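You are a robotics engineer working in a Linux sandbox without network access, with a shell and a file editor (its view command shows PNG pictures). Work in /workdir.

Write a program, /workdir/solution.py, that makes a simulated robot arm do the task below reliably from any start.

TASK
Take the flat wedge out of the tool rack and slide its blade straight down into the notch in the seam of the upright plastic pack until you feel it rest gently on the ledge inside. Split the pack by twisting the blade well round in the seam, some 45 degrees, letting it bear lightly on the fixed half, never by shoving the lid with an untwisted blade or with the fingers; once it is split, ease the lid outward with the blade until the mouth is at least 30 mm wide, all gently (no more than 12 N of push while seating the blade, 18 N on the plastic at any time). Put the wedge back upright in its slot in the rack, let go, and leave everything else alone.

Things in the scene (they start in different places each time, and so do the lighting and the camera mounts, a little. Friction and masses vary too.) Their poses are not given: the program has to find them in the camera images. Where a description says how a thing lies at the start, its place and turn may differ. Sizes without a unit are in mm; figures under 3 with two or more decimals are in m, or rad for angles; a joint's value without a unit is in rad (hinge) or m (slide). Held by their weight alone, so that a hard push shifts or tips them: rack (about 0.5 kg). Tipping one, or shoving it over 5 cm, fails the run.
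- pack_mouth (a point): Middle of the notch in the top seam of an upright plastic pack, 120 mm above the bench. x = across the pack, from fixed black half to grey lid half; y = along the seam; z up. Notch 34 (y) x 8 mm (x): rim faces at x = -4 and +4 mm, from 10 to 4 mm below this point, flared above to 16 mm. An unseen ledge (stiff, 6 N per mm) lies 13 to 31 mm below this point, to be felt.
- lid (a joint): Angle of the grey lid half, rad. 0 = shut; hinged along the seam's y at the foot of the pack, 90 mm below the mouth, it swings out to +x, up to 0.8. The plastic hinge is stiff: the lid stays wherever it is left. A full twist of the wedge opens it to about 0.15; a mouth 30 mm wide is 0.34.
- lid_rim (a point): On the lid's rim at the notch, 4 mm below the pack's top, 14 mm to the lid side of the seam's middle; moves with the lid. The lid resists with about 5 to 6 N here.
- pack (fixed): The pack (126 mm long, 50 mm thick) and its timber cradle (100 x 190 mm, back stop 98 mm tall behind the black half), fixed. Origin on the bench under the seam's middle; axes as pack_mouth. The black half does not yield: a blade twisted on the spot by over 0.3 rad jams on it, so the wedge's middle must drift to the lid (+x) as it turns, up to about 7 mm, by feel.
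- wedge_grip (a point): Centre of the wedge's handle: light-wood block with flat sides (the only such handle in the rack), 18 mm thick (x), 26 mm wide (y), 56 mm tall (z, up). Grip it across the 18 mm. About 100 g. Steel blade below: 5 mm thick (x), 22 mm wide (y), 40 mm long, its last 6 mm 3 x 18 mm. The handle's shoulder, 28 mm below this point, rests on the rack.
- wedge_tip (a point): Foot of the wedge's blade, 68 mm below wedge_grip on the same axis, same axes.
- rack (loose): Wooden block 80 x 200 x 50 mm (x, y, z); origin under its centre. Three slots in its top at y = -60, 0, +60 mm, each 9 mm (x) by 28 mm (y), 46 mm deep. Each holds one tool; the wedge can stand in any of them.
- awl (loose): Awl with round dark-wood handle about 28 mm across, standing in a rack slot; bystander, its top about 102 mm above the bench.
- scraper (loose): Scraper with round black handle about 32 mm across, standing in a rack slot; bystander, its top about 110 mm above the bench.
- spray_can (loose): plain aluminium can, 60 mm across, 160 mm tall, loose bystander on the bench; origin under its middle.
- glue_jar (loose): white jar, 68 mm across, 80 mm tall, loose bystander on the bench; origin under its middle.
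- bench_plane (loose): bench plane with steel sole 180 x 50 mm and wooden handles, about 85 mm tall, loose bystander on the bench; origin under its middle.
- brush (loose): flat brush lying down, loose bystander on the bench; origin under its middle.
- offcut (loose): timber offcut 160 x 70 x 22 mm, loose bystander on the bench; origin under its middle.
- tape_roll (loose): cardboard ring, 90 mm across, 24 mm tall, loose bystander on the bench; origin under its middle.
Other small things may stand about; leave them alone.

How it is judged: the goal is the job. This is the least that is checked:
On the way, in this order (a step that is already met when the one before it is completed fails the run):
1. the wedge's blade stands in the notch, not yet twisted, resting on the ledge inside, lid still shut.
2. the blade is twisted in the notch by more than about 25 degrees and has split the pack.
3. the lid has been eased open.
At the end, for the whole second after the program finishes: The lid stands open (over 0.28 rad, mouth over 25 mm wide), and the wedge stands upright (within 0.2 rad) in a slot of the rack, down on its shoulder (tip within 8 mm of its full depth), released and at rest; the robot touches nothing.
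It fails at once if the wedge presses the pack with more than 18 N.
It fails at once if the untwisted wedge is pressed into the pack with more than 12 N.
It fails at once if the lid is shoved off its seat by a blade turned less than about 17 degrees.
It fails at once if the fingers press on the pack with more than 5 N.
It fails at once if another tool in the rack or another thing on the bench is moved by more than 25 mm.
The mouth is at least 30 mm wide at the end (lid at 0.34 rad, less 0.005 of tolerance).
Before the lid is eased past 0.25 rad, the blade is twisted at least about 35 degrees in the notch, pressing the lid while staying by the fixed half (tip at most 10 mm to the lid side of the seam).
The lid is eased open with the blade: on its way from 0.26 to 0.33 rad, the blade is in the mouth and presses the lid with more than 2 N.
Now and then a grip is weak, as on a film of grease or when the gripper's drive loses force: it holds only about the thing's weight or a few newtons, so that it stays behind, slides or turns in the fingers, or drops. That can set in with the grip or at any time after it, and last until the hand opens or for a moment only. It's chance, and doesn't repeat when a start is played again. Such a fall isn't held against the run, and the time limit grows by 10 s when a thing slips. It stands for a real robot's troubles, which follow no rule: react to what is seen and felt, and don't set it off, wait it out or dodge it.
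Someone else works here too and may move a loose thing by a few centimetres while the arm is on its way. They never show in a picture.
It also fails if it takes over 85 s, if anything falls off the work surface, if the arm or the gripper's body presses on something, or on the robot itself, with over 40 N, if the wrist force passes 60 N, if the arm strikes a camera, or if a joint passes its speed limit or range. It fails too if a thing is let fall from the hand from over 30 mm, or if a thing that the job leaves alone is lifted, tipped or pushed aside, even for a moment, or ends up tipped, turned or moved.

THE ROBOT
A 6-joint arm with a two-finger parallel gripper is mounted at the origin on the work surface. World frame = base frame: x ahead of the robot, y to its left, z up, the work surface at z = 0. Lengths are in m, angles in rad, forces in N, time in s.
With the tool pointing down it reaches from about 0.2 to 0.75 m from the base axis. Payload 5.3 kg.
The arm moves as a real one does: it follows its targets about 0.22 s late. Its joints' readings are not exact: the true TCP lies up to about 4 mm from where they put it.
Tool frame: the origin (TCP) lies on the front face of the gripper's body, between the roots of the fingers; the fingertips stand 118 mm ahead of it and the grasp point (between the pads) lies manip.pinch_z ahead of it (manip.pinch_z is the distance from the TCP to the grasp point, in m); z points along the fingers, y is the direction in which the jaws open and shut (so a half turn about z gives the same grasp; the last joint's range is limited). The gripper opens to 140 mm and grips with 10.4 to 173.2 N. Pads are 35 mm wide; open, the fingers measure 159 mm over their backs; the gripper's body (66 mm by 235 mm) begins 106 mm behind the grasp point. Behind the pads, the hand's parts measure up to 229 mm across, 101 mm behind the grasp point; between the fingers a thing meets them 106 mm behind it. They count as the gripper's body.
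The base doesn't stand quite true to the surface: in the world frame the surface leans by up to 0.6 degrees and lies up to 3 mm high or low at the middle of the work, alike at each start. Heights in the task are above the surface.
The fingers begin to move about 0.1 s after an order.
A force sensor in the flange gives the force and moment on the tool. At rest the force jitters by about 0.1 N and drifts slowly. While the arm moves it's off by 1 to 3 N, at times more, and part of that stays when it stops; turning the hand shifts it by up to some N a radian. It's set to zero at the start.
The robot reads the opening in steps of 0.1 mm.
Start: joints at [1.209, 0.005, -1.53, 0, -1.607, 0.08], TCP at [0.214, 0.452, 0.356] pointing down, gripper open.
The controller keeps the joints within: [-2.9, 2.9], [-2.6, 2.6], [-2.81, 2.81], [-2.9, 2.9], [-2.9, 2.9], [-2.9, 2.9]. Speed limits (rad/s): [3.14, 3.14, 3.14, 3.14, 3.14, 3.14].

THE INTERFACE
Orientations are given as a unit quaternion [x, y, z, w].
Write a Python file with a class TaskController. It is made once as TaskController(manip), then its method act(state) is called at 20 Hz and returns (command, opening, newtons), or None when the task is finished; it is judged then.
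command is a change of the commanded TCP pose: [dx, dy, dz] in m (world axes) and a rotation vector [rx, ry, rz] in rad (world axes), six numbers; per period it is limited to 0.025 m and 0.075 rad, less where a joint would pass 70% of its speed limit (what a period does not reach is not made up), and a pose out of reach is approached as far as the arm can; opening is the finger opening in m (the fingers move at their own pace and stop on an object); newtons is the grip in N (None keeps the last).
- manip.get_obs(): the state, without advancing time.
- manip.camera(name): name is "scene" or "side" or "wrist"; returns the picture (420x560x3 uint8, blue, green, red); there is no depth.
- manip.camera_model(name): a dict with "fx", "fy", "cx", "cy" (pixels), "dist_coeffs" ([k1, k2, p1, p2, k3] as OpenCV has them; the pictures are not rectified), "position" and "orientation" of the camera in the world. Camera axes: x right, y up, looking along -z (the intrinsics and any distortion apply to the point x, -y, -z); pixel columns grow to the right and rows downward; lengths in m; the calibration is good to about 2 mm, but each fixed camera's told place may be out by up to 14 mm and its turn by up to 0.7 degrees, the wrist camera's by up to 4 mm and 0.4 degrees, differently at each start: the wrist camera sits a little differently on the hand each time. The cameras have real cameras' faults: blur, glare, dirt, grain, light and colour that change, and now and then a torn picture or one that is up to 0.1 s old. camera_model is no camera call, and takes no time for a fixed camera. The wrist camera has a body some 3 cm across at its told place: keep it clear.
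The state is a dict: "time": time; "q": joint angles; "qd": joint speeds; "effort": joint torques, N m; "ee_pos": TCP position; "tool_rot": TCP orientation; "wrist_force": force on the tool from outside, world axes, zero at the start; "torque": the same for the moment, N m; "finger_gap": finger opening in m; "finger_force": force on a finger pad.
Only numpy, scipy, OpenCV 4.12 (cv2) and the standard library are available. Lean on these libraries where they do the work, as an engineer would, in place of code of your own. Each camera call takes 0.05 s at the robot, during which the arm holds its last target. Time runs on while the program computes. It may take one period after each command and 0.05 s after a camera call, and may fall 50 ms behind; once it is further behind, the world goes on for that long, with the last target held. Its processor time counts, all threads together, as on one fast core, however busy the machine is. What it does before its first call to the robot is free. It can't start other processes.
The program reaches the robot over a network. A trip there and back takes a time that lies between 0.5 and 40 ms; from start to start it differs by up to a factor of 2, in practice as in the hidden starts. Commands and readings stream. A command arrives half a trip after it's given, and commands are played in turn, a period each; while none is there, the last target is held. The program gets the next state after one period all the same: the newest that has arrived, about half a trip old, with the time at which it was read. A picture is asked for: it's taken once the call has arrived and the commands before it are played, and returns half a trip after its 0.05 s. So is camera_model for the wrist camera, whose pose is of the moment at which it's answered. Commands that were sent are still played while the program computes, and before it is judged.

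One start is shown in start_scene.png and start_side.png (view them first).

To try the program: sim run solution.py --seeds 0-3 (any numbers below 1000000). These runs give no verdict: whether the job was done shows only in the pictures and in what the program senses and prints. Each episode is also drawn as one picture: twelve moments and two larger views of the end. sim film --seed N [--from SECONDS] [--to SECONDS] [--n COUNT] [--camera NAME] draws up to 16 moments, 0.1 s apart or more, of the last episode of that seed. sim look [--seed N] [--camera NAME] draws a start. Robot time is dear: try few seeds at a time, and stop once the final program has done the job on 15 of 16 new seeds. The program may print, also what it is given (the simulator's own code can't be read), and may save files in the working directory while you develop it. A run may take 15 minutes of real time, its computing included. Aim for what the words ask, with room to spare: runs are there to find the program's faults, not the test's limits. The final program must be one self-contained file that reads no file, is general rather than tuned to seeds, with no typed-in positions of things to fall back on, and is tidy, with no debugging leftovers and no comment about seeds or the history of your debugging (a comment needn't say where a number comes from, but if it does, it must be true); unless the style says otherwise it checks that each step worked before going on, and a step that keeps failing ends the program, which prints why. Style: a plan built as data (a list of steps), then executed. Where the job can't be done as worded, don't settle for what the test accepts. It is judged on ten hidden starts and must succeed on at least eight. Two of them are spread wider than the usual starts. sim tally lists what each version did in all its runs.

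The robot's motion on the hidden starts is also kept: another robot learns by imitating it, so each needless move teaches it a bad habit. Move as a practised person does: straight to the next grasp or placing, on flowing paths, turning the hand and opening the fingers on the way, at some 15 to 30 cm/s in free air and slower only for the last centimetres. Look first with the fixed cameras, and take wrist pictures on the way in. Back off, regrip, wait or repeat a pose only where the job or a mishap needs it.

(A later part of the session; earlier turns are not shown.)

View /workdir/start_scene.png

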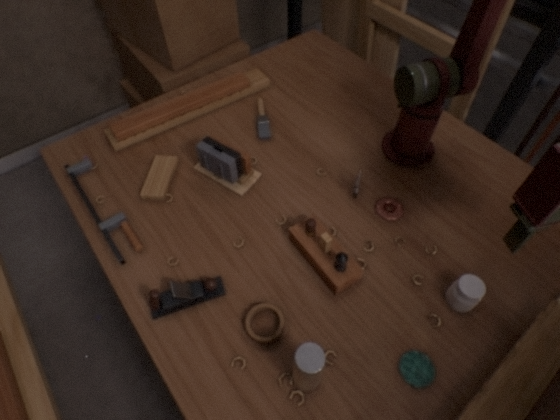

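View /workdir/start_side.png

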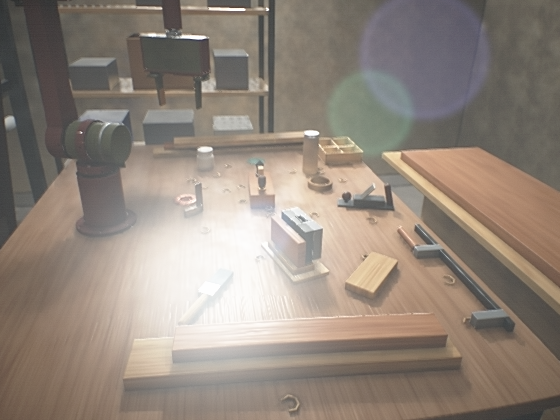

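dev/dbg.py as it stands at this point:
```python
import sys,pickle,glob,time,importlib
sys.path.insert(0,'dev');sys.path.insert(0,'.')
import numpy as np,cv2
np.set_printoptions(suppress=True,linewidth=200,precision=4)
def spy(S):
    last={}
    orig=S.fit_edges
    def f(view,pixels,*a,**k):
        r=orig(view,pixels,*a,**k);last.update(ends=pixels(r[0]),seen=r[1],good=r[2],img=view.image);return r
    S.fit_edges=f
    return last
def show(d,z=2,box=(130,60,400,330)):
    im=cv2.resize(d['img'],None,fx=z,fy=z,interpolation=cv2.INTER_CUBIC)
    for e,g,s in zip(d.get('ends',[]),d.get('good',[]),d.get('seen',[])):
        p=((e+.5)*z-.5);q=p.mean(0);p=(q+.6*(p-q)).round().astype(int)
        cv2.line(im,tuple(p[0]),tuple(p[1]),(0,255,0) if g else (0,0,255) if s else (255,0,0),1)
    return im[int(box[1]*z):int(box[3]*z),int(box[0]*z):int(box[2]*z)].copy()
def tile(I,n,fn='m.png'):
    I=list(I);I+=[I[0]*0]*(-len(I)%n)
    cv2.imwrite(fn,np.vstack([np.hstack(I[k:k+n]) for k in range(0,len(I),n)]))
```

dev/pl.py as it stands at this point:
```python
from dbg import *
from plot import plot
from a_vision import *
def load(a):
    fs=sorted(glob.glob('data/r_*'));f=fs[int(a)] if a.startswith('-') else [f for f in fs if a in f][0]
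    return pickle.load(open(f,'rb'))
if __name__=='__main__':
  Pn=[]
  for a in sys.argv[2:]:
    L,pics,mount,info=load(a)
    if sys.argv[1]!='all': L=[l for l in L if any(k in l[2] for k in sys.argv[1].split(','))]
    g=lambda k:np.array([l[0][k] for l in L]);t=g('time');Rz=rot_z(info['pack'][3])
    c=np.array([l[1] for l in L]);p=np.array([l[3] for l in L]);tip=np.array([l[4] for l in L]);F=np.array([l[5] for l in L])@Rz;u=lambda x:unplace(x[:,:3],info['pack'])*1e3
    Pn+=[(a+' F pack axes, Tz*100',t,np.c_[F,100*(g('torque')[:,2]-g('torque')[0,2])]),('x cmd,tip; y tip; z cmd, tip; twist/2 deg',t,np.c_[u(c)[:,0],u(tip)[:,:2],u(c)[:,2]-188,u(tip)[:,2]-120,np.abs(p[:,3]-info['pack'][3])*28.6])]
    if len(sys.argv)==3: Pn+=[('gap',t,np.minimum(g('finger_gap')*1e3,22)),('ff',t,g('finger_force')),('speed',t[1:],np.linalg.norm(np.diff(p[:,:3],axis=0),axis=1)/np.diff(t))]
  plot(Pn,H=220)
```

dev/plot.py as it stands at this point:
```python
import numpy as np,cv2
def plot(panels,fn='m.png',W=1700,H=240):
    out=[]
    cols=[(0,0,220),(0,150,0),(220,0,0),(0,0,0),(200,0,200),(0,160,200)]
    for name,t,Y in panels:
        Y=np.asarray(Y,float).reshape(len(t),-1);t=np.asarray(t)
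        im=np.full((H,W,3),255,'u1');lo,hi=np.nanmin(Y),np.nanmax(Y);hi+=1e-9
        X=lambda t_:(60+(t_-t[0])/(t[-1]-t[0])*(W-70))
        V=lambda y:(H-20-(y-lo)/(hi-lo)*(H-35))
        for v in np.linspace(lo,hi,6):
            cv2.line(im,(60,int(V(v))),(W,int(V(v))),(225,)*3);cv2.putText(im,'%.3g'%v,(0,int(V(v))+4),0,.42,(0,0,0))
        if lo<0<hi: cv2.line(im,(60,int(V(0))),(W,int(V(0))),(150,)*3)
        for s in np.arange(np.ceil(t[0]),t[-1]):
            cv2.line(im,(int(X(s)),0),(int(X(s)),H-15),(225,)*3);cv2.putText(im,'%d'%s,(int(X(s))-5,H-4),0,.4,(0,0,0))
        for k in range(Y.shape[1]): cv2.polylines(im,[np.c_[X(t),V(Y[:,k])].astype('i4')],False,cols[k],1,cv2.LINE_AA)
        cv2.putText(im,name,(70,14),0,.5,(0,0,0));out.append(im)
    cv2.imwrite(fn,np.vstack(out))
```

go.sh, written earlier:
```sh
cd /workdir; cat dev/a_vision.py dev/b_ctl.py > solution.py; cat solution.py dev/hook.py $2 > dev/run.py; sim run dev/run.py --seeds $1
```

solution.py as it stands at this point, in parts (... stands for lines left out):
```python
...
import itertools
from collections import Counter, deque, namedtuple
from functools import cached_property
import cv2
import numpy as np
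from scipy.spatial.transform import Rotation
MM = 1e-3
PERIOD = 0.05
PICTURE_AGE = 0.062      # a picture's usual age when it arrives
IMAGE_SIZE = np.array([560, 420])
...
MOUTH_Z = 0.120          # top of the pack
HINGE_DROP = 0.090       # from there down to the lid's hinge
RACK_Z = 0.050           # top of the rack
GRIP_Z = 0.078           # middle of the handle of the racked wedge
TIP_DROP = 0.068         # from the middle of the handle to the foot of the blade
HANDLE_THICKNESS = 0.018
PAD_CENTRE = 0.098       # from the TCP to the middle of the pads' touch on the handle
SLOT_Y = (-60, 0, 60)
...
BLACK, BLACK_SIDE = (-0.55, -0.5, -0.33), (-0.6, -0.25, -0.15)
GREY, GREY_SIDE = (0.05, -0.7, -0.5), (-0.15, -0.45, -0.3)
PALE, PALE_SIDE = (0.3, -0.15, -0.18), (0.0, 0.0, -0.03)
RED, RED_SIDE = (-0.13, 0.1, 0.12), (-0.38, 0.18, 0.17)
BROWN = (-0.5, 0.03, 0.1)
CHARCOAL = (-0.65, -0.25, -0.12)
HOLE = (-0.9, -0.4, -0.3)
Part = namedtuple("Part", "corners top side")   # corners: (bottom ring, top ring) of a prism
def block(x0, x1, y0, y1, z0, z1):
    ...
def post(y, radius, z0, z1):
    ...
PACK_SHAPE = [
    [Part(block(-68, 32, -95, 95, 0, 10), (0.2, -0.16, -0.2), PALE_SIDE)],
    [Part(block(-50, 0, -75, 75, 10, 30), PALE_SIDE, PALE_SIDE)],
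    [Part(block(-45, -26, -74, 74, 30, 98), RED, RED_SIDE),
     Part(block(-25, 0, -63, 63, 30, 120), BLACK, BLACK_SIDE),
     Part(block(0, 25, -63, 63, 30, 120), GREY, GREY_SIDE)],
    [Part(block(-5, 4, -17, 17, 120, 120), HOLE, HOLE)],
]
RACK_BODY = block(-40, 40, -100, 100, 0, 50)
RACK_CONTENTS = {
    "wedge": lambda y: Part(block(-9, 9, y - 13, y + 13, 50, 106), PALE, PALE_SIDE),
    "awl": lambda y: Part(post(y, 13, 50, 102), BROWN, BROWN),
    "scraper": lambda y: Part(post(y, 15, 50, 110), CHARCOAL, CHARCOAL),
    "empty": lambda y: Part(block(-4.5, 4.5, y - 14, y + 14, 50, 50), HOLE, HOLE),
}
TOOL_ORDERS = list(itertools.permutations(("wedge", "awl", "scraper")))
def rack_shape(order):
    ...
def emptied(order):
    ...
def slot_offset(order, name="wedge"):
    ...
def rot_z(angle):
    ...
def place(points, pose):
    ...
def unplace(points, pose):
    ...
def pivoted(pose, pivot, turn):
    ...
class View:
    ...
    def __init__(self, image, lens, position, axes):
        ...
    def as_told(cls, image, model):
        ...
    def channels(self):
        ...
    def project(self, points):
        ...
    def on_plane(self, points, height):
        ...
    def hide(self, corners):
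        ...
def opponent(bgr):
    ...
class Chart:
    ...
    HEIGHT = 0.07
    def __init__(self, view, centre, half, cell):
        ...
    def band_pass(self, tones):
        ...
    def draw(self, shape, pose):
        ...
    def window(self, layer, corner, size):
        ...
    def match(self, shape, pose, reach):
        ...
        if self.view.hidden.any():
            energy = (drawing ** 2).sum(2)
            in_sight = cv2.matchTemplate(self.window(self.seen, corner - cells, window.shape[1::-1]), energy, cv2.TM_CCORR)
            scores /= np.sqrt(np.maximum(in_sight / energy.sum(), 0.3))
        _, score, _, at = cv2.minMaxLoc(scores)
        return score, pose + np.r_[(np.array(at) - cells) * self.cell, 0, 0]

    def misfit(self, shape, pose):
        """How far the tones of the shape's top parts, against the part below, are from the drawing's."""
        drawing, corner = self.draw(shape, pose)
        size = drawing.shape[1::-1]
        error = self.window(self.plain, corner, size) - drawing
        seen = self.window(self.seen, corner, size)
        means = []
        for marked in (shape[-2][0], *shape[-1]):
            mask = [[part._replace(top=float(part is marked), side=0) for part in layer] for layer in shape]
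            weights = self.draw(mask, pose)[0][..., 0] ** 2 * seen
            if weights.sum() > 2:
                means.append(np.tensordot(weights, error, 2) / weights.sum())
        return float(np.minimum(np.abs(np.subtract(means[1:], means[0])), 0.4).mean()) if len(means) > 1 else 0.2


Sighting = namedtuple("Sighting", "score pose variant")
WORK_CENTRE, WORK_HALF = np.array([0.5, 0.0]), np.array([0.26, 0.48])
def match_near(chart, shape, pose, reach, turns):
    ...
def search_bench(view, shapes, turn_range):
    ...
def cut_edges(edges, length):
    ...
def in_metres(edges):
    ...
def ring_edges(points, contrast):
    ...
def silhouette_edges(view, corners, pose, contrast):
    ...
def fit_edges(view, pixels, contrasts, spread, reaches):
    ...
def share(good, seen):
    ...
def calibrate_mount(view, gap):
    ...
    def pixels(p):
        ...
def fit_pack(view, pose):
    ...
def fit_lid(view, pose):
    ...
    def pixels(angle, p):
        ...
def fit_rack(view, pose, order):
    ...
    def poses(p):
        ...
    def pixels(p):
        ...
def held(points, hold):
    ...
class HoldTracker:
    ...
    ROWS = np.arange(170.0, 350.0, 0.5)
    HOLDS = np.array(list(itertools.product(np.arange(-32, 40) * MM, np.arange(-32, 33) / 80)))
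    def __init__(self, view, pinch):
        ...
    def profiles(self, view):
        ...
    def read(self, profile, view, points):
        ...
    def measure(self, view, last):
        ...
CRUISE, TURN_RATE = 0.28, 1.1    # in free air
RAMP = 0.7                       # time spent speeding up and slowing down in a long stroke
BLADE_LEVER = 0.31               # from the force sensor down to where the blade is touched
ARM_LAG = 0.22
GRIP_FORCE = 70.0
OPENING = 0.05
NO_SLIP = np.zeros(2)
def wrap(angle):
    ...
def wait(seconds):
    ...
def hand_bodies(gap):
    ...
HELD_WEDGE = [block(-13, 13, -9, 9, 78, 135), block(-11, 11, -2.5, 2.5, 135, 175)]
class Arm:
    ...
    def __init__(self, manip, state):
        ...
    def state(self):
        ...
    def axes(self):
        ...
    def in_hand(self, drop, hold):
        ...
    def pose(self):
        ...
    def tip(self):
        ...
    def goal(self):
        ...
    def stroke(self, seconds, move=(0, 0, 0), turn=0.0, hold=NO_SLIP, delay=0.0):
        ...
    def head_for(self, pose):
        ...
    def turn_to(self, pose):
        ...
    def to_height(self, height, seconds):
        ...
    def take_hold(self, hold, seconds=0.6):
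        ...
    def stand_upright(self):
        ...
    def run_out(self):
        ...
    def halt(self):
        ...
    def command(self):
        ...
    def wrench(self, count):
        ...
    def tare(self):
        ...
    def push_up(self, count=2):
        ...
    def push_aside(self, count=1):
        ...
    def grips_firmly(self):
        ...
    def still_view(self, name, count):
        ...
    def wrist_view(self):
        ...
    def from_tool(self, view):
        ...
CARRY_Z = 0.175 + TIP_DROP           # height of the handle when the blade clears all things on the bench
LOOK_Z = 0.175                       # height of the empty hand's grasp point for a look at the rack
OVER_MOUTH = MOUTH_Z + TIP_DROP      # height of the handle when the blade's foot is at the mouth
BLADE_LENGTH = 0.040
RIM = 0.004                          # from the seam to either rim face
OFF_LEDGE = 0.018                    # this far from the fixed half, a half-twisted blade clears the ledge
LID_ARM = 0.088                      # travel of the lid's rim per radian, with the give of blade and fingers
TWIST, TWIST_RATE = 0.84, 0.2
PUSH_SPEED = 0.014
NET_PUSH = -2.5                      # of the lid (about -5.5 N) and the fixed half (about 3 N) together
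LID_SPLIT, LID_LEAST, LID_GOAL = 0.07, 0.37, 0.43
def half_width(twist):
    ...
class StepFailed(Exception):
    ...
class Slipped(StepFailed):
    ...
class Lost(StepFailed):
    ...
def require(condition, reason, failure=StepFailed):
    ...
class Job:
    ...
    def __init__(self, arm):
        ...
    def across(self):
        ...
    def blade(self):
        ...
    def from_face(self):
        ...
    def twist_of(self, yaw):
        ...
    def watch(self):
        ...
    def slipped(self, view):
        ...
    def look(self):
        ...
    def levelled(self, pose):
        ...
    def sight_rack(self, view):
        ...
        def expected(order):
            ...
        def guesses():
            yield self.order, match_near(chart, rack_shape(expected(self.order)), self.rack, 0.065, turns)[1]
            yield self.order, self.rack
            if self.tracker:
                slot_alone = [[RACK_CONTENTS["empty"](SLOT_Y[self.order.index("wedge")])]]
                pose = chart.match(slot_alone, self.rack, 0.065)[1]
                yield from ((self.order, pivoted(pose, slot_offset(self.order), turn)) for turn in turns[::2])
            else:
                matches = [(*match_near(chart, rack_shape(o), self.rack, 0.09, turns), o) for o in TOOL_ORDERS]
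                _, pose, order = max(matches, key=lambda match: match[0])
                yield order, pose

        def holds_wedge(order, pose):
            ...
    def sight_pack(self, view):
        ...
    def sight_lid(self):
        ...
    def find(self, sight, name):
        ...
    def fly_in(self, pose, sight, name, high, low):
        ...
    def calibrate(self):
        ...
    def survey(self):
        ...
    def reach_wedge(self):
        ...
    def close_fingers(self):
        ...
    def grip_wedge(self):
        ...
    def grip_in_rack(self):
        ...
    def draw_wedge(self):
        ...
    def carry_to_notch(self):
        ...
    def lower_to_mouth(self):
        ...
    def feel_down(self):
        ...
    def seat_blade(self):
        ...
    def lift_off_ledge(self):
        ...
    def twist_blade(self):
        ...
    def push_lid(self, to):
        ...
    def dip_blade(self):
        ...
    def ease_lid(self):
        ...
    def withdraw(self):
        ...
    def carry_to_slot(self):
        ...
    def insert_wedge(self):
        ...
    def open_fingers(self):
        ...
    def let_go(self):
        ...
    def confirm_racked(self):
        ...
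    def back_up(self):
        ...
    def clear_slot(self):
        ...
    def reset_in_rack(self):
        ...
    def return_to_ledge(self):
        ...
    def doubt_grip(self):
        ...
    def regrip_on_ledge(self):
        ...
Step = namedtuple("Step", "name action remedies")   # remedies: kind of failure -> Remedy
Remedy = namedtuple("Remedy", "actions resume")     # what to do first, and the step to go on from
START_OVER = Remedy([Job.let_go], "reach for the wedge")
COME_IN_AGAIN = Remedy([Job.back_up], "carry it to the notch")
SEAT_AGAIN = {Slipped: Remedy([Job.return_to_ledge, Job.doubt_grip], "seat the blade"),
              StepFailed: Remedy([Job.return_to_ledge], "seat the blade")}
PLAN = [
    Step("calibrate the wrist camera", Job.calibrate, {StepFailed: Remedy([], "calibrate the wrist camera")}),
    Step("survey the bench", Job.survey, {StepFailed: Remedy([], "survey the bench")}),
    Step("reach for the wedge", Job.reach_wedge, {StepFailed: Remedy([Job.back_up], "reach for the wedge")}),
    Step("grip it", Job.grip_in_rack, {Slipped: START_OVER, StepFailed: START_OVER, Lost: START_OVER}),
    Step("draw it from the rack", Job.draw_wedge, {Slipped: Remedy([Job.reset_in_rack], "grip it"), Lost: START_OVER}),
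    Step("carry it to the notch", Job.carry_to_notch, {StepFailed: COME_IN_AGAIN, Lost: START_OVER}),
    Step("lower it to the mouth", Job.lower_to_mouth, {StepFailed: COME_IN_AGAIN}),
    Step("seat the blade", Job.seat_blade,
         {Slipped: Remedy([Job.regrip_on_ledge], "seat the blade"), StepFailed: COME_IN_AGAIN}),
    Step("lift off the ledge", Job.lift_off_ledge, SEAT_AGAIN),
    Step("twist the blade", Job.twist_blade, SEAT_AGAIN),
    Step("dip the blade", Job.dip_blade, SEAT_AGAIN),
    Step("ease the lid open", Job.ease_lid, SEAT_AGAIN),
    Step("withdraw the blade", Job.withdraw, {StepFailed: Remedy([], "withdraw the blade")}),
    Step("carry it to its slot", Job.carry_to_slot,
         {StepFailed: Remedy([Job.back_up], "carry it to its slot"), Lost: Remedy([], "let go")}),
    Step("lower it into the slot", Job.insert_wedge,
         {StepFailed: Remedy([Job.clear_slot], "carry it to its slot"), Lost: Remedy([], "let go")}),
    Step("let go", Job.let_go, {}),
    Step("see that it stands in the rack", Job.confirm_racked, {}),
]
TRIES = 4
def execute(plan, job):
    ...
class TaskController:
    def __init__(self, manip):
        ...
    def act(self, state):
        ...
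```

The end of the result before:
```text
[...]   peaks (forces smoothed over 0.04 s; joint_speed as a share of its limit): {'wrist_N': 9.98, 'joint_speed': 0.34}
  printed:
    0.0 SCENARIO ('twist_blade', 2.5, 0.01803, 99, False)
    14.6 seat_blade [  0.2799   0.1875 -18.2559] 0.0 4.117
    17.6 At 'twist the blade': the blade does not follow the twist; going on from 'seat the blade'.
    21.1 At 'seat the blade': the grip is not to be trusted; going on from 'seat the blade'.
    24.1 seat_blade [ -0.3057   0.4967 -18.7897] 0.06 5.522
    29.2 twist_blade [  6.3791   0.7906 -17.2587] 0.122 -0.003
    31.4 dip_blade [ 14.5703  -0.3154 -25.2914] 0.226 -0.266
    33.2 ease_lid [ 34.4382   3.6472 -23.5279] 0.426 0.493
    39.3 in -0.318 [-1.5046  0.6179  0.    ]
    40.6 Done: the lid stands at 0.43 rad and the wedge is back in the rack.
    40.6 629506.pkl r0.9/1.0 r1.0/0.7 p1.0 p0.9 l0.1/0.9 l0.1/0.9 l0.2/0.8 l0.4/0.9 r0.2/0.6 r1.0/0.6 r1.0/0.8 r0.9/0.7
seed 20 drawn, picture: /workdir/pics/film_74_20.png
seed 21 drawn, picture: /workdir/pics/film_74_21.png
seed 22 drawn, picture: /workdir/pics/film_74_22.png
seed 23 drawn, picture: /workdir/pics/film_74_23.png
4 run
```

```bash
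cd /workdir && cat > dev/t17.py <<'E'
from dbg import *
import solution as S
from solution import *
from pl import load
import glob,collections
cv2.setNumThreads(1)
rng=np.random.default_rng(0);C=collections.Counter();T=[]
for a in [f[-10:-4] for f in sorted(glob.glob('data/r_*'))][int(sys.argv[1]):]:
  if a in('397538','048972','049522','049766'):continue
  L,pics,mount,info=load(a);o=[]
  for kind in('reach_wedge','carry_to_slot'):
   for i,p in enumerate([p for p in pics if p[0]==kind][:2]):
    v=View(*p[2:6]);v.hidden=p[6];r_=''
    for k in range(5):
        j=Job(None);j.order=info['order'];j.tracker=kind=='carry_to_slot';j.levels=[info['rack'][2]]
        an=rng.uniform(0,7);j.rack=info['rack']+np.r_[rng.uniform(.02,.045)*np.array([np.cos(an),np.sin(an)]),0,rng.uniform(-.15,.15)]
        t=time.time();sl=j.sight_rack(v);T.append(time.time()-t)
        c='-' if sl is None else 'o' if np.linalg.norm(sl[:2]-info['slot'][:2])<.006 and abs(wrap(2*(sl[3]-info['slot'][3])))<.2 else 'X'
        r_+=c;C[kind,i,c]+=1
    o.append(r_)
  print(a,info['order'].index('wedge'),*o)
print(sorted(C.items()),np.percentile(T,[50,90,100]))
E
python3 dev/t17.py 9
```

```text
817391 1 ooooo ooooo ooooo ooooo
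817397 1 ooooo ooooo ooooo ooooo
817400 1 ooooo ooooo ooooo ooooo
817404 2 ooooo ooXoo ooooo ooooo
049623 2 ooooo ooooo ooooo ooooo
397299 1 ooooo ooooo ooooo ooooo
397356 1 ooooo ooooo ooooo ooooo
397404 1 ooooo ooooo ooooo ooooo
587873 2 ooooo ooooo --o-- -X---
588308 0 ooooo ooooo ooooo ooooo
588342 2 ooooo ooooo ooooo ooooo
588512 2 ooooo ooooo ooooo ooooo
705460 1 ooooo ooooo ooooo ooooo
707125 1 ooooo ooooo ooooo ooooo
741270 0 ooooo ooooo ooooo ooooo
800158 0 ooooo ooooo ooooo ooooo
824788 0 ooooo ooooo ooooo ooooo
832724 1 ooooo ooooo ooooo -o---
859972 2 ooooo ooooo ooooo ooooo
932833 1 ooooo ooooo ooooo ooooo
957907 0 ooooo ooooo ooooo ooooo
959282 0 ooooo oooXX ooooo ooooo
980646 0 ooooo ooooo ooooo oooo-
055948 2 ooooo ooooo ooooo ooooo
628452 2 ooooo oo-oo ooooo ooooo
628550 2 ooooo ooooo Xoo-- -----
629013 0 ooooo ooooo ooooo ooooo
629506 1 ooooo oooo- oo--- -----
[(('carry_to_slot', 0, '-'), 9), (('carry_to_slot', 0, 'X'), 1), (('carry_to_slot', 0, 'o'), 130), (('carry_to_slot', 1, '-'), 19), (('carry_to_slot', 1, 'X'), 1), (('carry_to_slot', 1, 'o'), 120), (('reach_wedge', 0, 'o'), 140), (('reach_wedge', 1, '-'), 2), (('reach_wedge', 1, 'X'), 3), (('reach_wedge', 1, 'o'), 135)] [0.094  0.1825 0.7738]
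```

```bash
cd /workdir && cat > dev/t18.py <<'E'
from dbg import *
from solution import *
from pl import load
I=[]
for a in ['587873','628550','629506']:
  L,pics,mount,info=load(a)
  p=[p for p in pics if p[0]=='carry_to_slot'][0];v=View(*p[2:6]);v.hidden=p[6]
  ch=Chart(v,info['rack'][:2],(.22,.22),.004)
  im=p[2].copy();u=v.project(place([0,0,.05],info['slot']));cv2.circle(im,tuple(u.astype(int)),14,(0,255,0))
  I.append(im);I.append(cv2.resize(np.clip(128+200*ch.tones,0,255).astype(np.uint8),(560,420),interpolation=0))
tile(I,2)
E
python3 dev/t18.py
```

View /workdir/m.png

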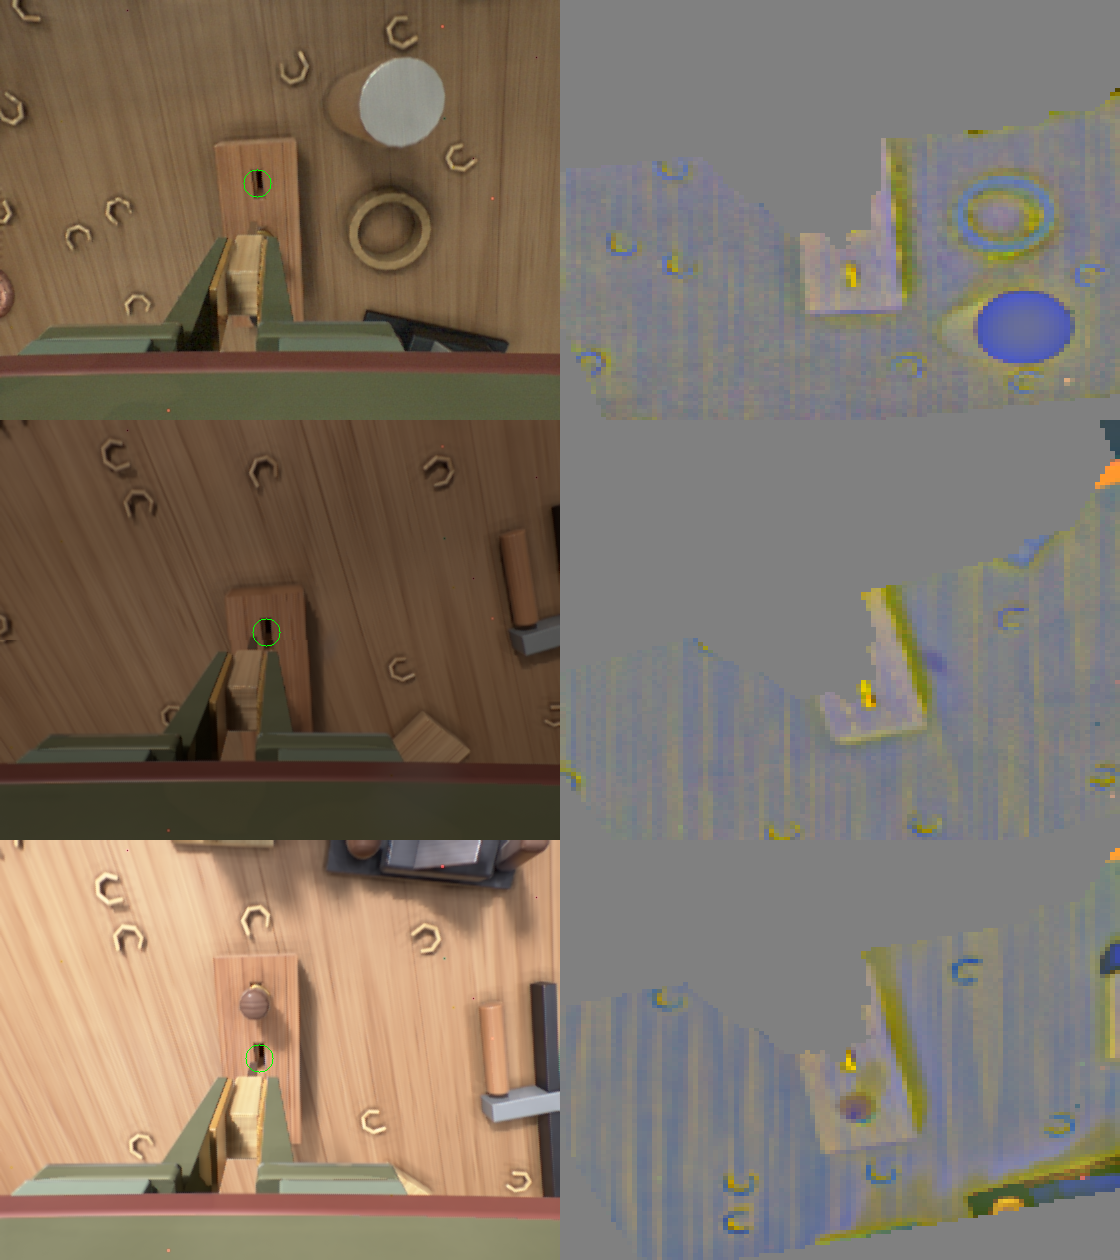

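```bash
cd /workdir && python3 - <<'E'
s=open('dev/a_vision.py').read()
def rep(a,b):
    global s
    assert s.count(a)==1,a
    s=s.replace(a,b)
rep('''    def misfit(self''','''    def darkest_spot(self, point, reach):
        """The level shift from the point to the darkest small spot within reach of it."""
        lightness = self.plain[..., 0]
        spots = cv2.GaussianBlur(lightness, (0, 0), 0.8) - cv2.medianBlur(lightness, 5)
        cells = np.stack(np.indices(spots.shape)[::-1], axis=-1) * self.cell + self.origin
        shifts = self.view.on_plane(np.dstack([cells, np.full(spots.shape, self.HEIGHT)]), point[2]) - point[:2]
        near = np.linalg.norm(shifts, axis=-1) < reach
        return shifts[near][np.argmin(spots[near])]

    def misfit(self''')
open('dev/a_vision.py','w').write(s)
s=open('dev/b_ctl.py').read()
a=s.index("                slot_alone =");b=s.index("            else:\n                matches")
s=s[:a]+'''                slot = slot_offset(self.order) + [0, 0, RACK_Z]
                pose = self.rack + np.r_[chart.darkest_spot(place(slot, self.rack), 0.065), 0, 0]
                yield from ((self.order, pivoted(pose, slot, turn)) for turn in sorted(turns, key=abs))
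'''+s[b:]
open('dev/b_ctl.py','w').write(s)
E
cat dev/a_vision.py dev/b_ctl.py > solution.py; python3 dev/t17.py 9 | grep -v "ooooo ooooo ooooo ooooo"
```

```text
817404 2 ooooo ooXoo ooooo ooooo
588308 0 ooooo ooooo ooooo ooXoo
832724 1 ooooo ooooo ooooo -oo--
959282 0 ooooo oooXX ooooo ooooo
628452 2 ooooo oo-oo ooooo ooooo
629506 1 ooooo oooo- ooooo ooooo
[(('carry_to_slot', 0, 'o'), 140), (('carry_to_slot', 1, '-'), 3), (('carry_to_slot', 1, 'X'), 1), (('carry_to_slot', 1, 'o'), 136), (('reach_wedge', 0, 'o'), 140), (('reach_wedge', 1, '-'), 2), (('reach_wedge', 1, 'X'), 3), (('reach_wedge', 1, 'o'), 135)] [0.1015 0.2063 0.9416]
```

```bash
cd /workdir && cat > dev/t19.py <<'E'
from dbg import *
from plot import plot
from pl import load
P=[]
for a in sys.argv[1:]:
    L,pics,mount,info=load(a);t=np.array([l[0]['time'] for l in L]);p=np.array([l[0]['ee_pos'] for l in L]);y=np.unwrap([l[3][3] for l in L])
    ok=np.r_[True,np.diff(t)>1e-3];t,p,y=t[ok],p[ok],y[ok]
    v=np.gradient(p,t,axis=0)
    P+=[(a+' vxy, vz, yawrate/4',t,np.c_[np.linalg.norm(v[:,:2],axis=1),v[:,2],np.gradient(y,t)/4]),('z',t,p[:,2])]
plot(P,H=260)
E
python3 dev/t19.py 588512 628452
```

View /workdir/m.png

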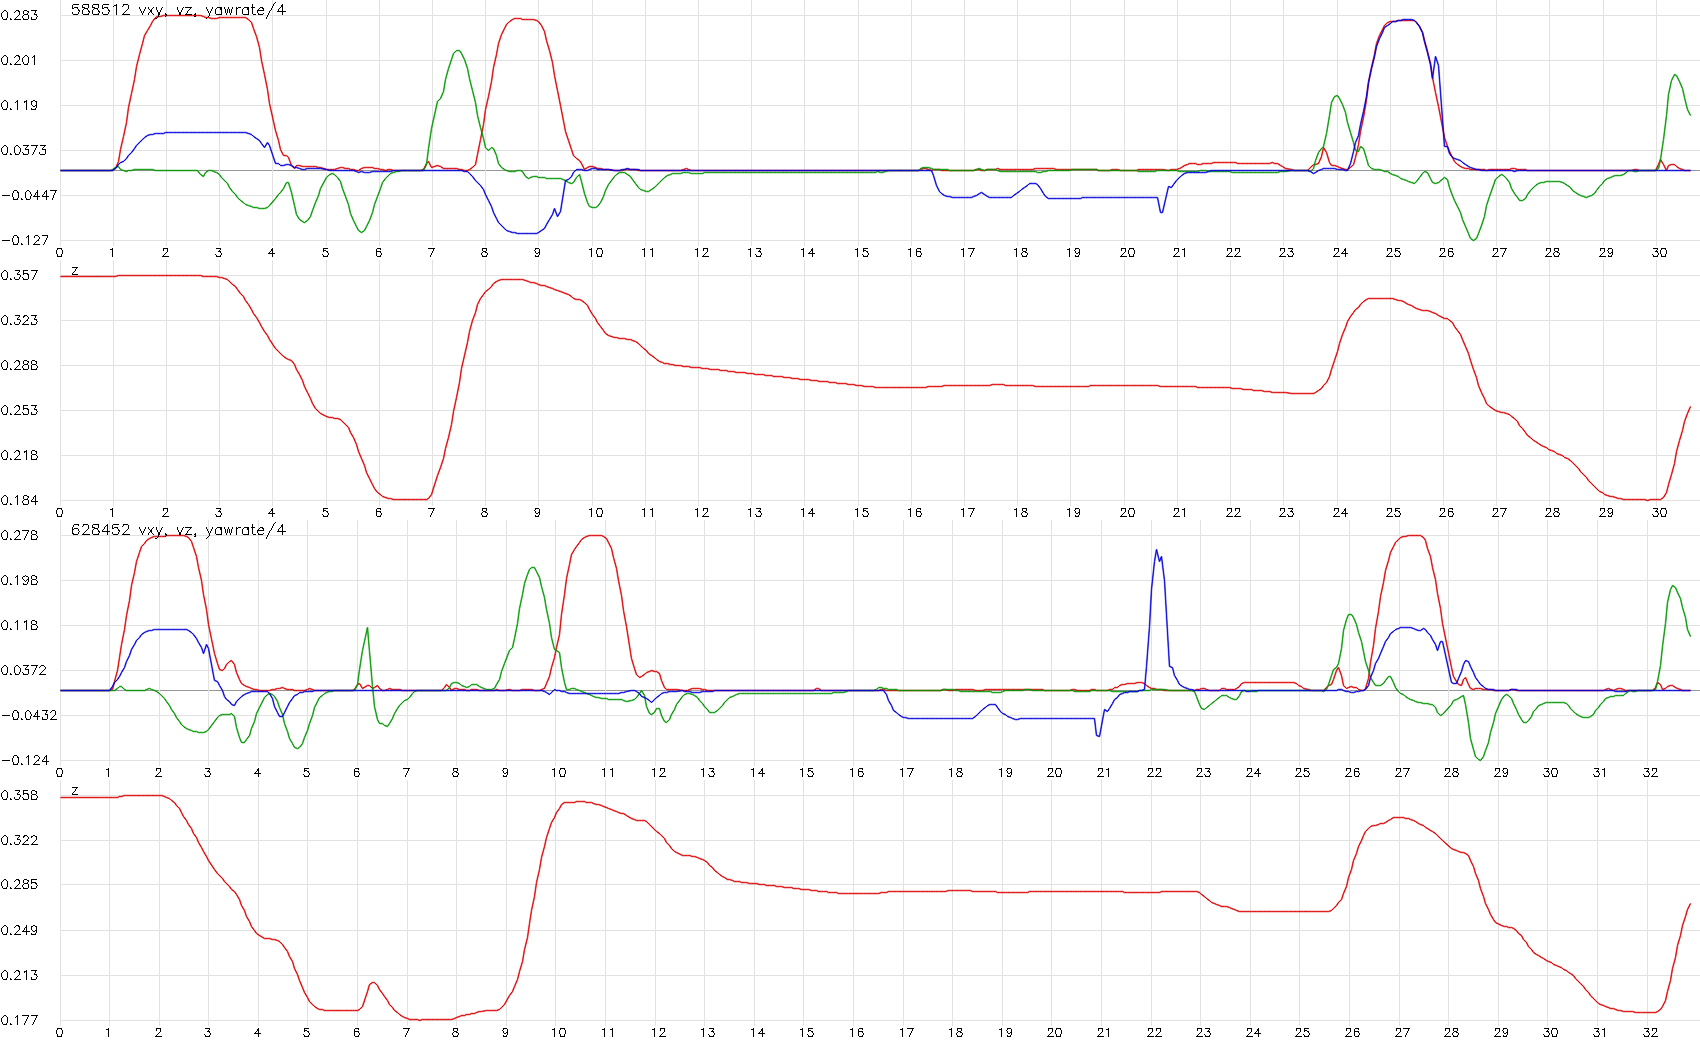

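```bash
cd /workdir && awk 'length>120{print FILENAME": "FNR": "$0}' dev/a_vision.py dev/b_ctl.py; grep -n "#" solution.py | cut -c1-150; grep -n "open(\|seed\|pickle" solution.py
```

```text
dev/a_vision.py: 205:             in_sight = cv2.matchTemplate(self.window(self.seen, corner - cells, window.shape[1::-1]), energy, cv2.TM_CCORR)
18:PICTURE_AGE = 0.062      # a picture's usual age when it arrives
21:# ---------------------------------------------------------------- shapes
23:MOUTH_Z = 0.120          # top of the pack
24:HINGE_DROP = 0.090       # from there down to the lid's hinge
25:RACK_Z = 0.050           # top of the rack
26:GRIP_Z = 0.078           # middle of the handle of the racked wedge
27:TIP_DROP = 0.068         # from the middle of the handle to the foot of the blade
29:PAD_CENTRE = 0.098       # from the TCP to the middle of the pads' touch on the handle
32:# Tones are (lightness, warmth, redness) as log ratios to the bench around.
41:Part = namedtuple("Part", "corners top side")   # corners: (bottom ring, top ring) of a prism
53:# A shape is a list of layers, lowest first; a layer is a list of parts.
104:# ---------------------------------------------------------------- vision
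469:        # A slip moves both ends of the handle, and a plain slide is the likelier kind.
474:# ---------------------------------------------------------------- the arm
476:CRUISE, TURN_RATE = 0.28, 1.1    # in free air
477:RAMP = 0.7                       # time spent speeding up and slowing down in a long stroke
478:BLADE_LEVER = 0.31               # from the force sensor down to where the blade is touched
525:    # -- where it is
553:    # -- motion
616:    # -- feel
637:    # -- sight
665:# ---------------------------------------------------------------- the job
667:CARRY_Z = 0.175 + TIP_DROP           # height of the handle when the blade clears all things on the bench
668:LOOK_Z = 0.175                       # height of the empty hand's grasp point for a look at the rack
669:OVER_MOUTH = MOUTH_Z + TIP_DROP      # height of the handle when the blade's foot is at the mouth
671:RIM = 0.004                          # from the seam to either rim face
672:OFF_LEDGE = 0.018                    # this far from the fixed half, a half-twisted blade clears the ledge
673:LID_ARM = 0.088                      # travel of the lid's rim per radian, with the give of blade and fingers
676:NET_PUSH = -2.5                      # of the lid (about -5.5 N) and the fixed half (about 3 N) together
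707:        self.pack = self.rack = self.slot = None   # poses; the slot is the wedge's
708:        self.order = None                          # the tools in the rack, from -y to +y
709:        self.levels = [0.0]                        # each wrist sighting's height of the bench
710:        self.tracker = None                        # set while the wedge is held
712:        self.racked_height = None                  # of the handle, as gripped in the rack
713:        self.ledge = None                          # height of the blade's foot on the ledge
714:        self.face = -RIM                           # x of the fixed half's rim face, as felt
718:    # -- looking and feeling
849:    # -- taking the wedge
910:    # -- opening the pack
935:                if abs(aside) > max(1.8, 0.55 * push):      # on the flare, not on the ledge
1022:        # This high up, the step in the blade would land on the lid's flare: let up on the lid first.
1058:    # -- putting the wedge back
1094:    # -- mending
1155:# ---------------------------------------------------------------- the plan
1157:Step = namedtuple("Step", "name action remedies")   # remedies: kind of failure -> Remedy
1158:Remedy = namedtuple("Remedy", "actions resume")     # what to do first, and the step to go on from
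```

```bash
cd /workdir && python3 - <<'E'
s=open('dev/a_vision.py').read()
a='            in_sight = cv2.matchTemplate(self.window(self.seen, corner - cells, window.shape[1::-1]), energy, cv2.TM_CCORR)\n'
assert a in s
s=s.replace(a,'            seen = self.window(self.seen, corner - cells, window.shape[1::-1])\n            in_sight = cv2.matchTemplate(seen, energy, cv2.TM_CCORR)\n')
open('dev/a_vision.py','w').write(s)
E
cat dev/a_vision.py dev/b_ctl.py > solution.py; sim run solution.py --seeds 200-207 | cut -c1-200 | grep -v "printed:"
```

```text
seed 200: ran (33.12 s, 0.49 s of it while the program computed)
  peaks (forces smoothed over 0.04 s; joint_speed as a share of its limit): {'wrist_N': 11.49, 'joint_speed': 0.34}
    Done: the lid stands at 0.44 rad and the wedge is back in the rack.
seed 201: ran (31.75 s, 0.47 s of it while the program computed)
  peaks (forces smoothed over 0.04 s; joint_speed as a share of its limit): {'wrist_N': 8.9, 'joint_speed': 0.32}
    Done: the lid stands at 0.43 rad and the wedge is back in the rack.
seed 202: ran (32.37 s, 0.38 s of it while the program computed)
  peaks (forces smoothed over 0.04 s; joint_speed as a share of its limit): {'wrist_N': 10.19, 'joint_speed': 0.36}
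    Done: the lid stands at 0.43 rad and the wedge is back in the rack.
seed 203: ran (34.03 s, 0.43 s of it while the program computed)
  peaks (forces smoothed over 0.04 s; joint_speed as a share of its limit): {'wrist_N': 11.65, 'joint_speed': 0.34}
    Done: the lid stands at 0.44 rad and the wedge is back in the rack.
seed 204: ran (33.92 s, 0.6 s of it while the program computed)
  peaks (forces smoothed over 0.04 s; joint_speed as a share of its limit): {'wrist_N': 8.12, 'joint_speed': 0.37}
    Done: the lid stands at 0.49 rad and the wedge is back in the rack.
seed 205: ran (31.97 s, 0.41 s of it while the program computed)
  peaks (forces smoothed over 0.04 s; joint_speed as a share of its limit): {'wrist_N': 10.22, 'joint_speed': 0.34}
    Done: the lid stands at 0.43 rad and the wedge is back in the rack.
seed 206: ran (23.74 s, 0.42 s of it while the program computed)
  peaks (forces smoothed over 0.04 s; joint_speed as a share of its limit): {'wrist_N': 21.93, 'joint_speed': 0.29}
    At 'seat the blade': the blade stopped short of the ledge; going on from 'carry it to the notch'.
    At 'seat the blade': the blade stopped short of the ledge; going on from 'carry it to the notch'.
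    At 'seat the blade': the blade stopped short of the ledge; going on from 'carry it to the notch'.
    Stopped at 'seat the blade': the blade stopped short of the ledge.
seed 207: ran (24.0 s, 0.4 s of it while the program computed)
  peaks (forces smoothed over 0.04 s; joint_speed as a share of its limit): {'wrist_N': 20.47, 'joint_speed': 0.27}
    At 'seat the blade': the blade stopped short of the ledge; going on from 'carry it to the notch'.
    At 'seat the blade': the blade stopped short of the ledge; going on from 'carry it to the notch'.
    At 'seat the blade': the blade stopped short of the ledge; going on from 'carry it to the notch'.
    Stopped at 'seat the blade': the blade stopped short of the ledge.
seed 200 drawn, picture: /workdir/pics/film_82_200.png
seed 201 drawn, picture: /workdir/pics/film_82_201.png
seed 202 drawn, picture: /workdir/pics/film_82_202.png
seed 203 drawn, picture: /workdir/pics/film_82_203.png
seed 204 drawn, picture: /workdir/pics/film_82_204.png
seed 205 drawn, picture: /workdir/pics/film_82_205.png
seed 206 drawn, picture: /workdir/pics/film_82_206.png
seed 207 drawn, picture: /workdir/pics/film_82_207.png
8 run
```

View /workdir/pics/film_82_206.png

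View /workdir/pics/film_82_207.png

```bash
cd /workdir && bash dev/go.sh 206-207 | cut -c1-220
```

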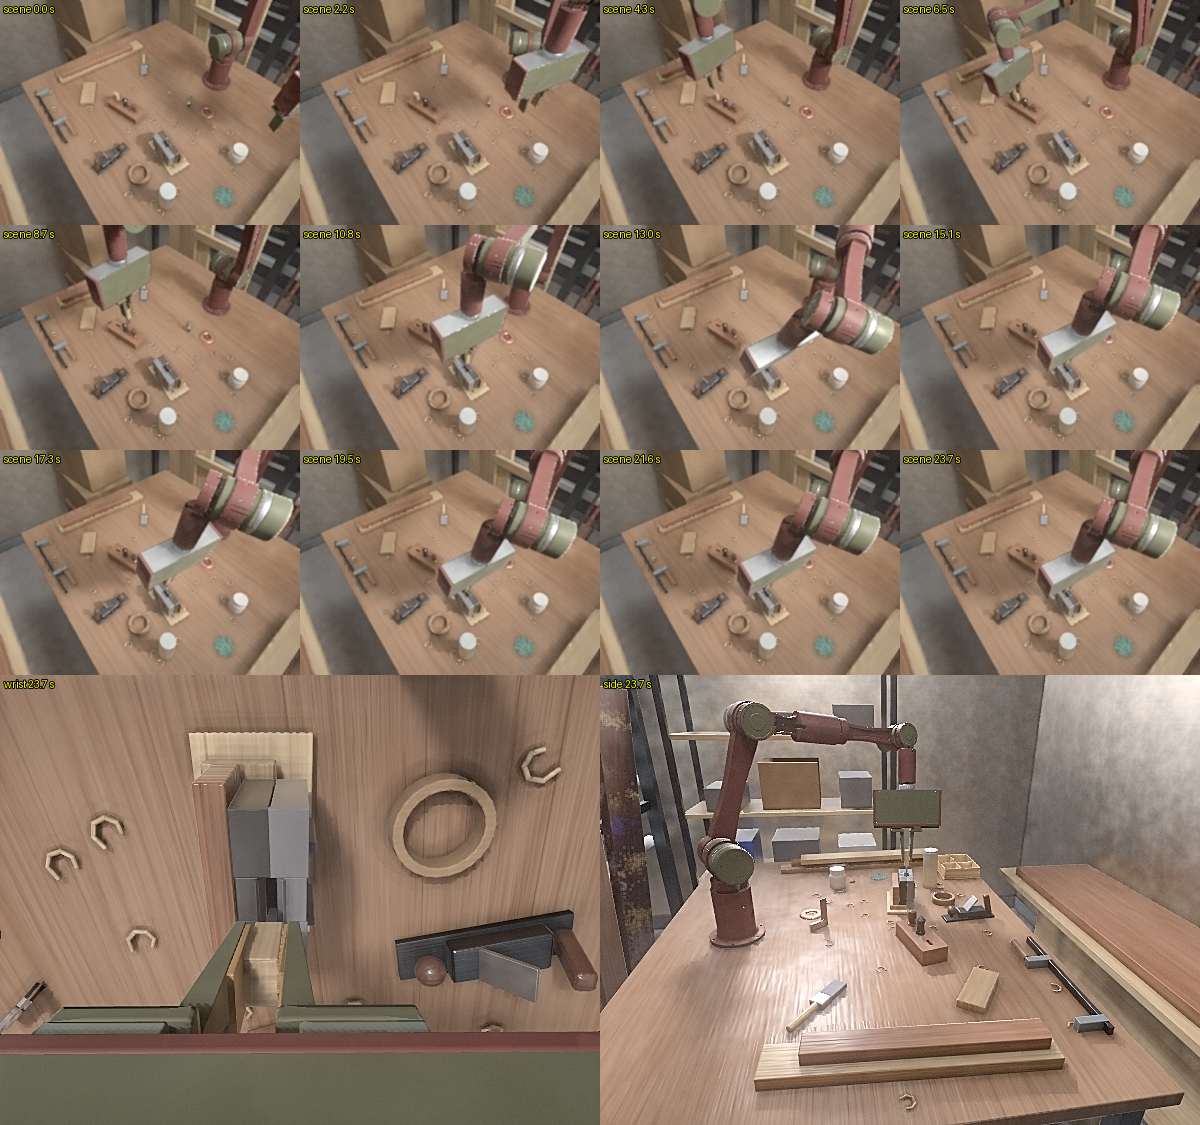

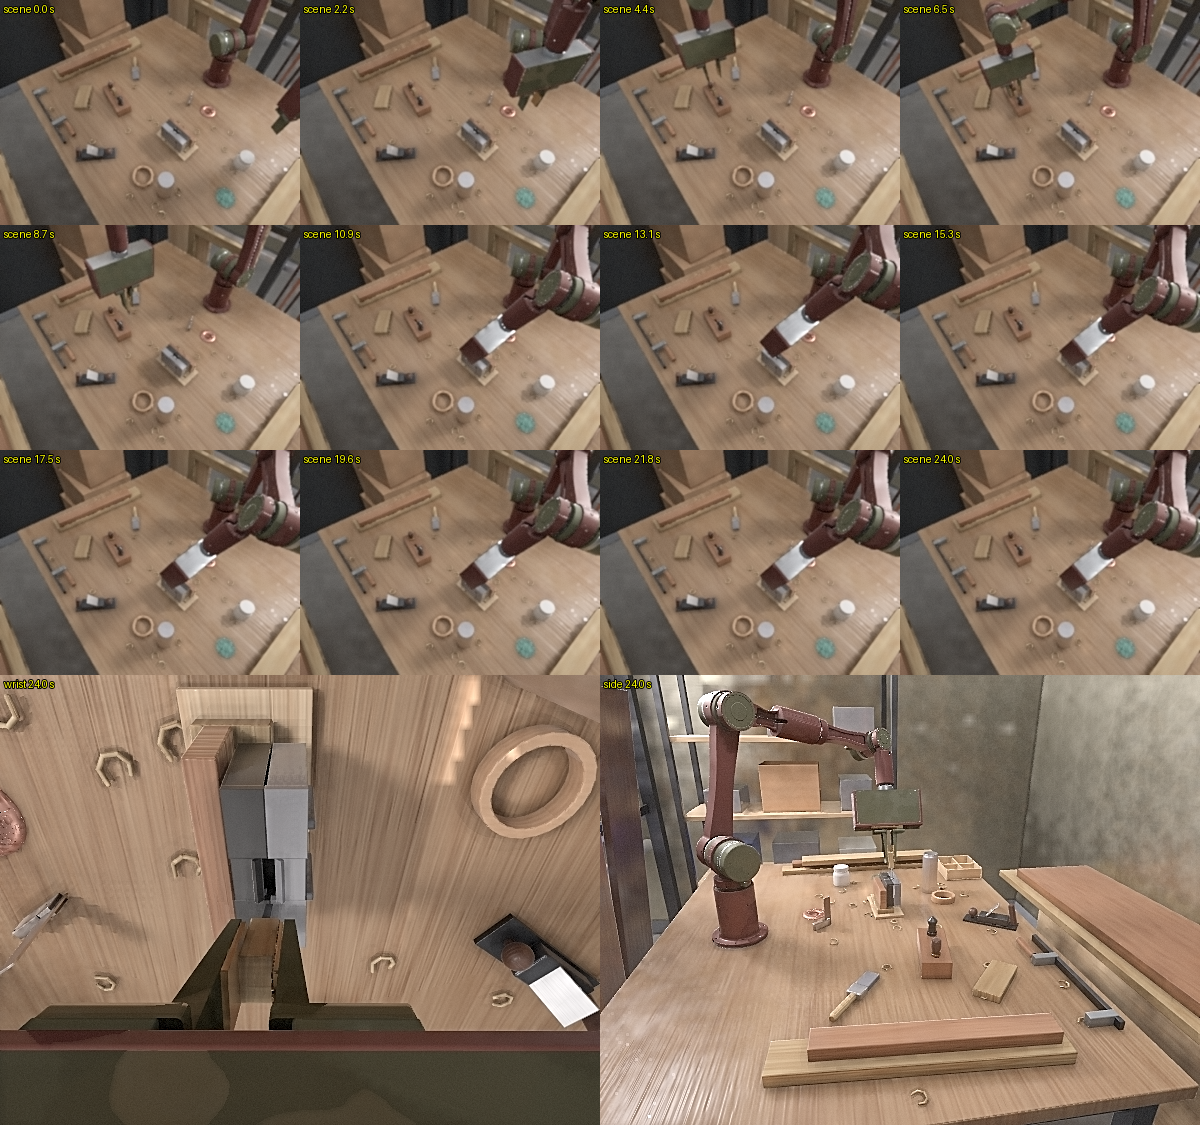

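```text
seed 206: ran (41.71 s, 0.45 s of it while the program computed)
  peaks (forces smoothed over 0.04 s; joint_speed as a share of its limit): {'wrist_N': 10.37, 'joint_speed': 0.43}
  printed:
    16.4 HOLD [0.005 0.   ]
    16.4 At 'seat the blade': the grip is not to be trusted; going on from 'seat the blade'.
    21.4 HOLD [-0.006  0.   ]
    21.4 At 'seat the blade': the grip is not to be trusted; going on from 'seat the blade'.
    24.7 seat_blade [  0.1338   0.451  -31.411 ] 0.0 3.414
    30.0 twist_blade [  6.1413   0.8292 -29.0512] 0.126 -2.228
    30.0 dip_blade [  6.1413   0.8292 -29.0512] 0.126 -2.228
    32.4 ease_lid [ 31.2155  -0.3036 -31.1959] 0.432 -2.342
    39.0 in -2.086 [-1.7558  0.8438  0.    ]
    40.4 Done: the lid stands at 0.43 rad and the wedge is back in the rack.
    40.4 524139.pkl r1.0/0.9 r0.9/0.7 p1.0 p0.9 l0.1/0.8 l0.4/0.9 r1.0/0.8 r1.0/0.8 r1.0/0.7
seed 207: ran (32.84 s, 0.46 s of it while the program computed)
  peaks (forces smoothed over 0.04 s; joint_speed as a share of its limit): {'wrist_N': 7.52, 'joint_speed': 0.31}
  printed:
    16.2 seat_blade [  0.2109   0.4818 -23.2232] 0.0 3.34
    21.5 twist_blade [  6.251    0.1587 -21.594 ] 0.124 0.191
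    21.5 dip_blade [  6.251    0.1587 -21.594 ] 0.124 0.191
    23.8 ease_lid [ 30.9832  -0.694  -27.3661] 0.422 -2.13
    30.2 in -0.059 [-0.8864  0.5563  0.    ]
    31.5 Done: the lid stands at 0.42 rad and the wedge is back in the rack.
    31.5 526189.pkl r0.9/0.5 r1.0/0.7 p0.9 p0.9 l0.1/0.9 l0.4/0.8 r0.8/0.7 r0.9/0.8 r0.9/0.7
seed 206 drawn, picture: /workdir/pics/film_84_206.png
seed 207 drawn, picture: /workdir/pics/film_84_207.png
2 run
```

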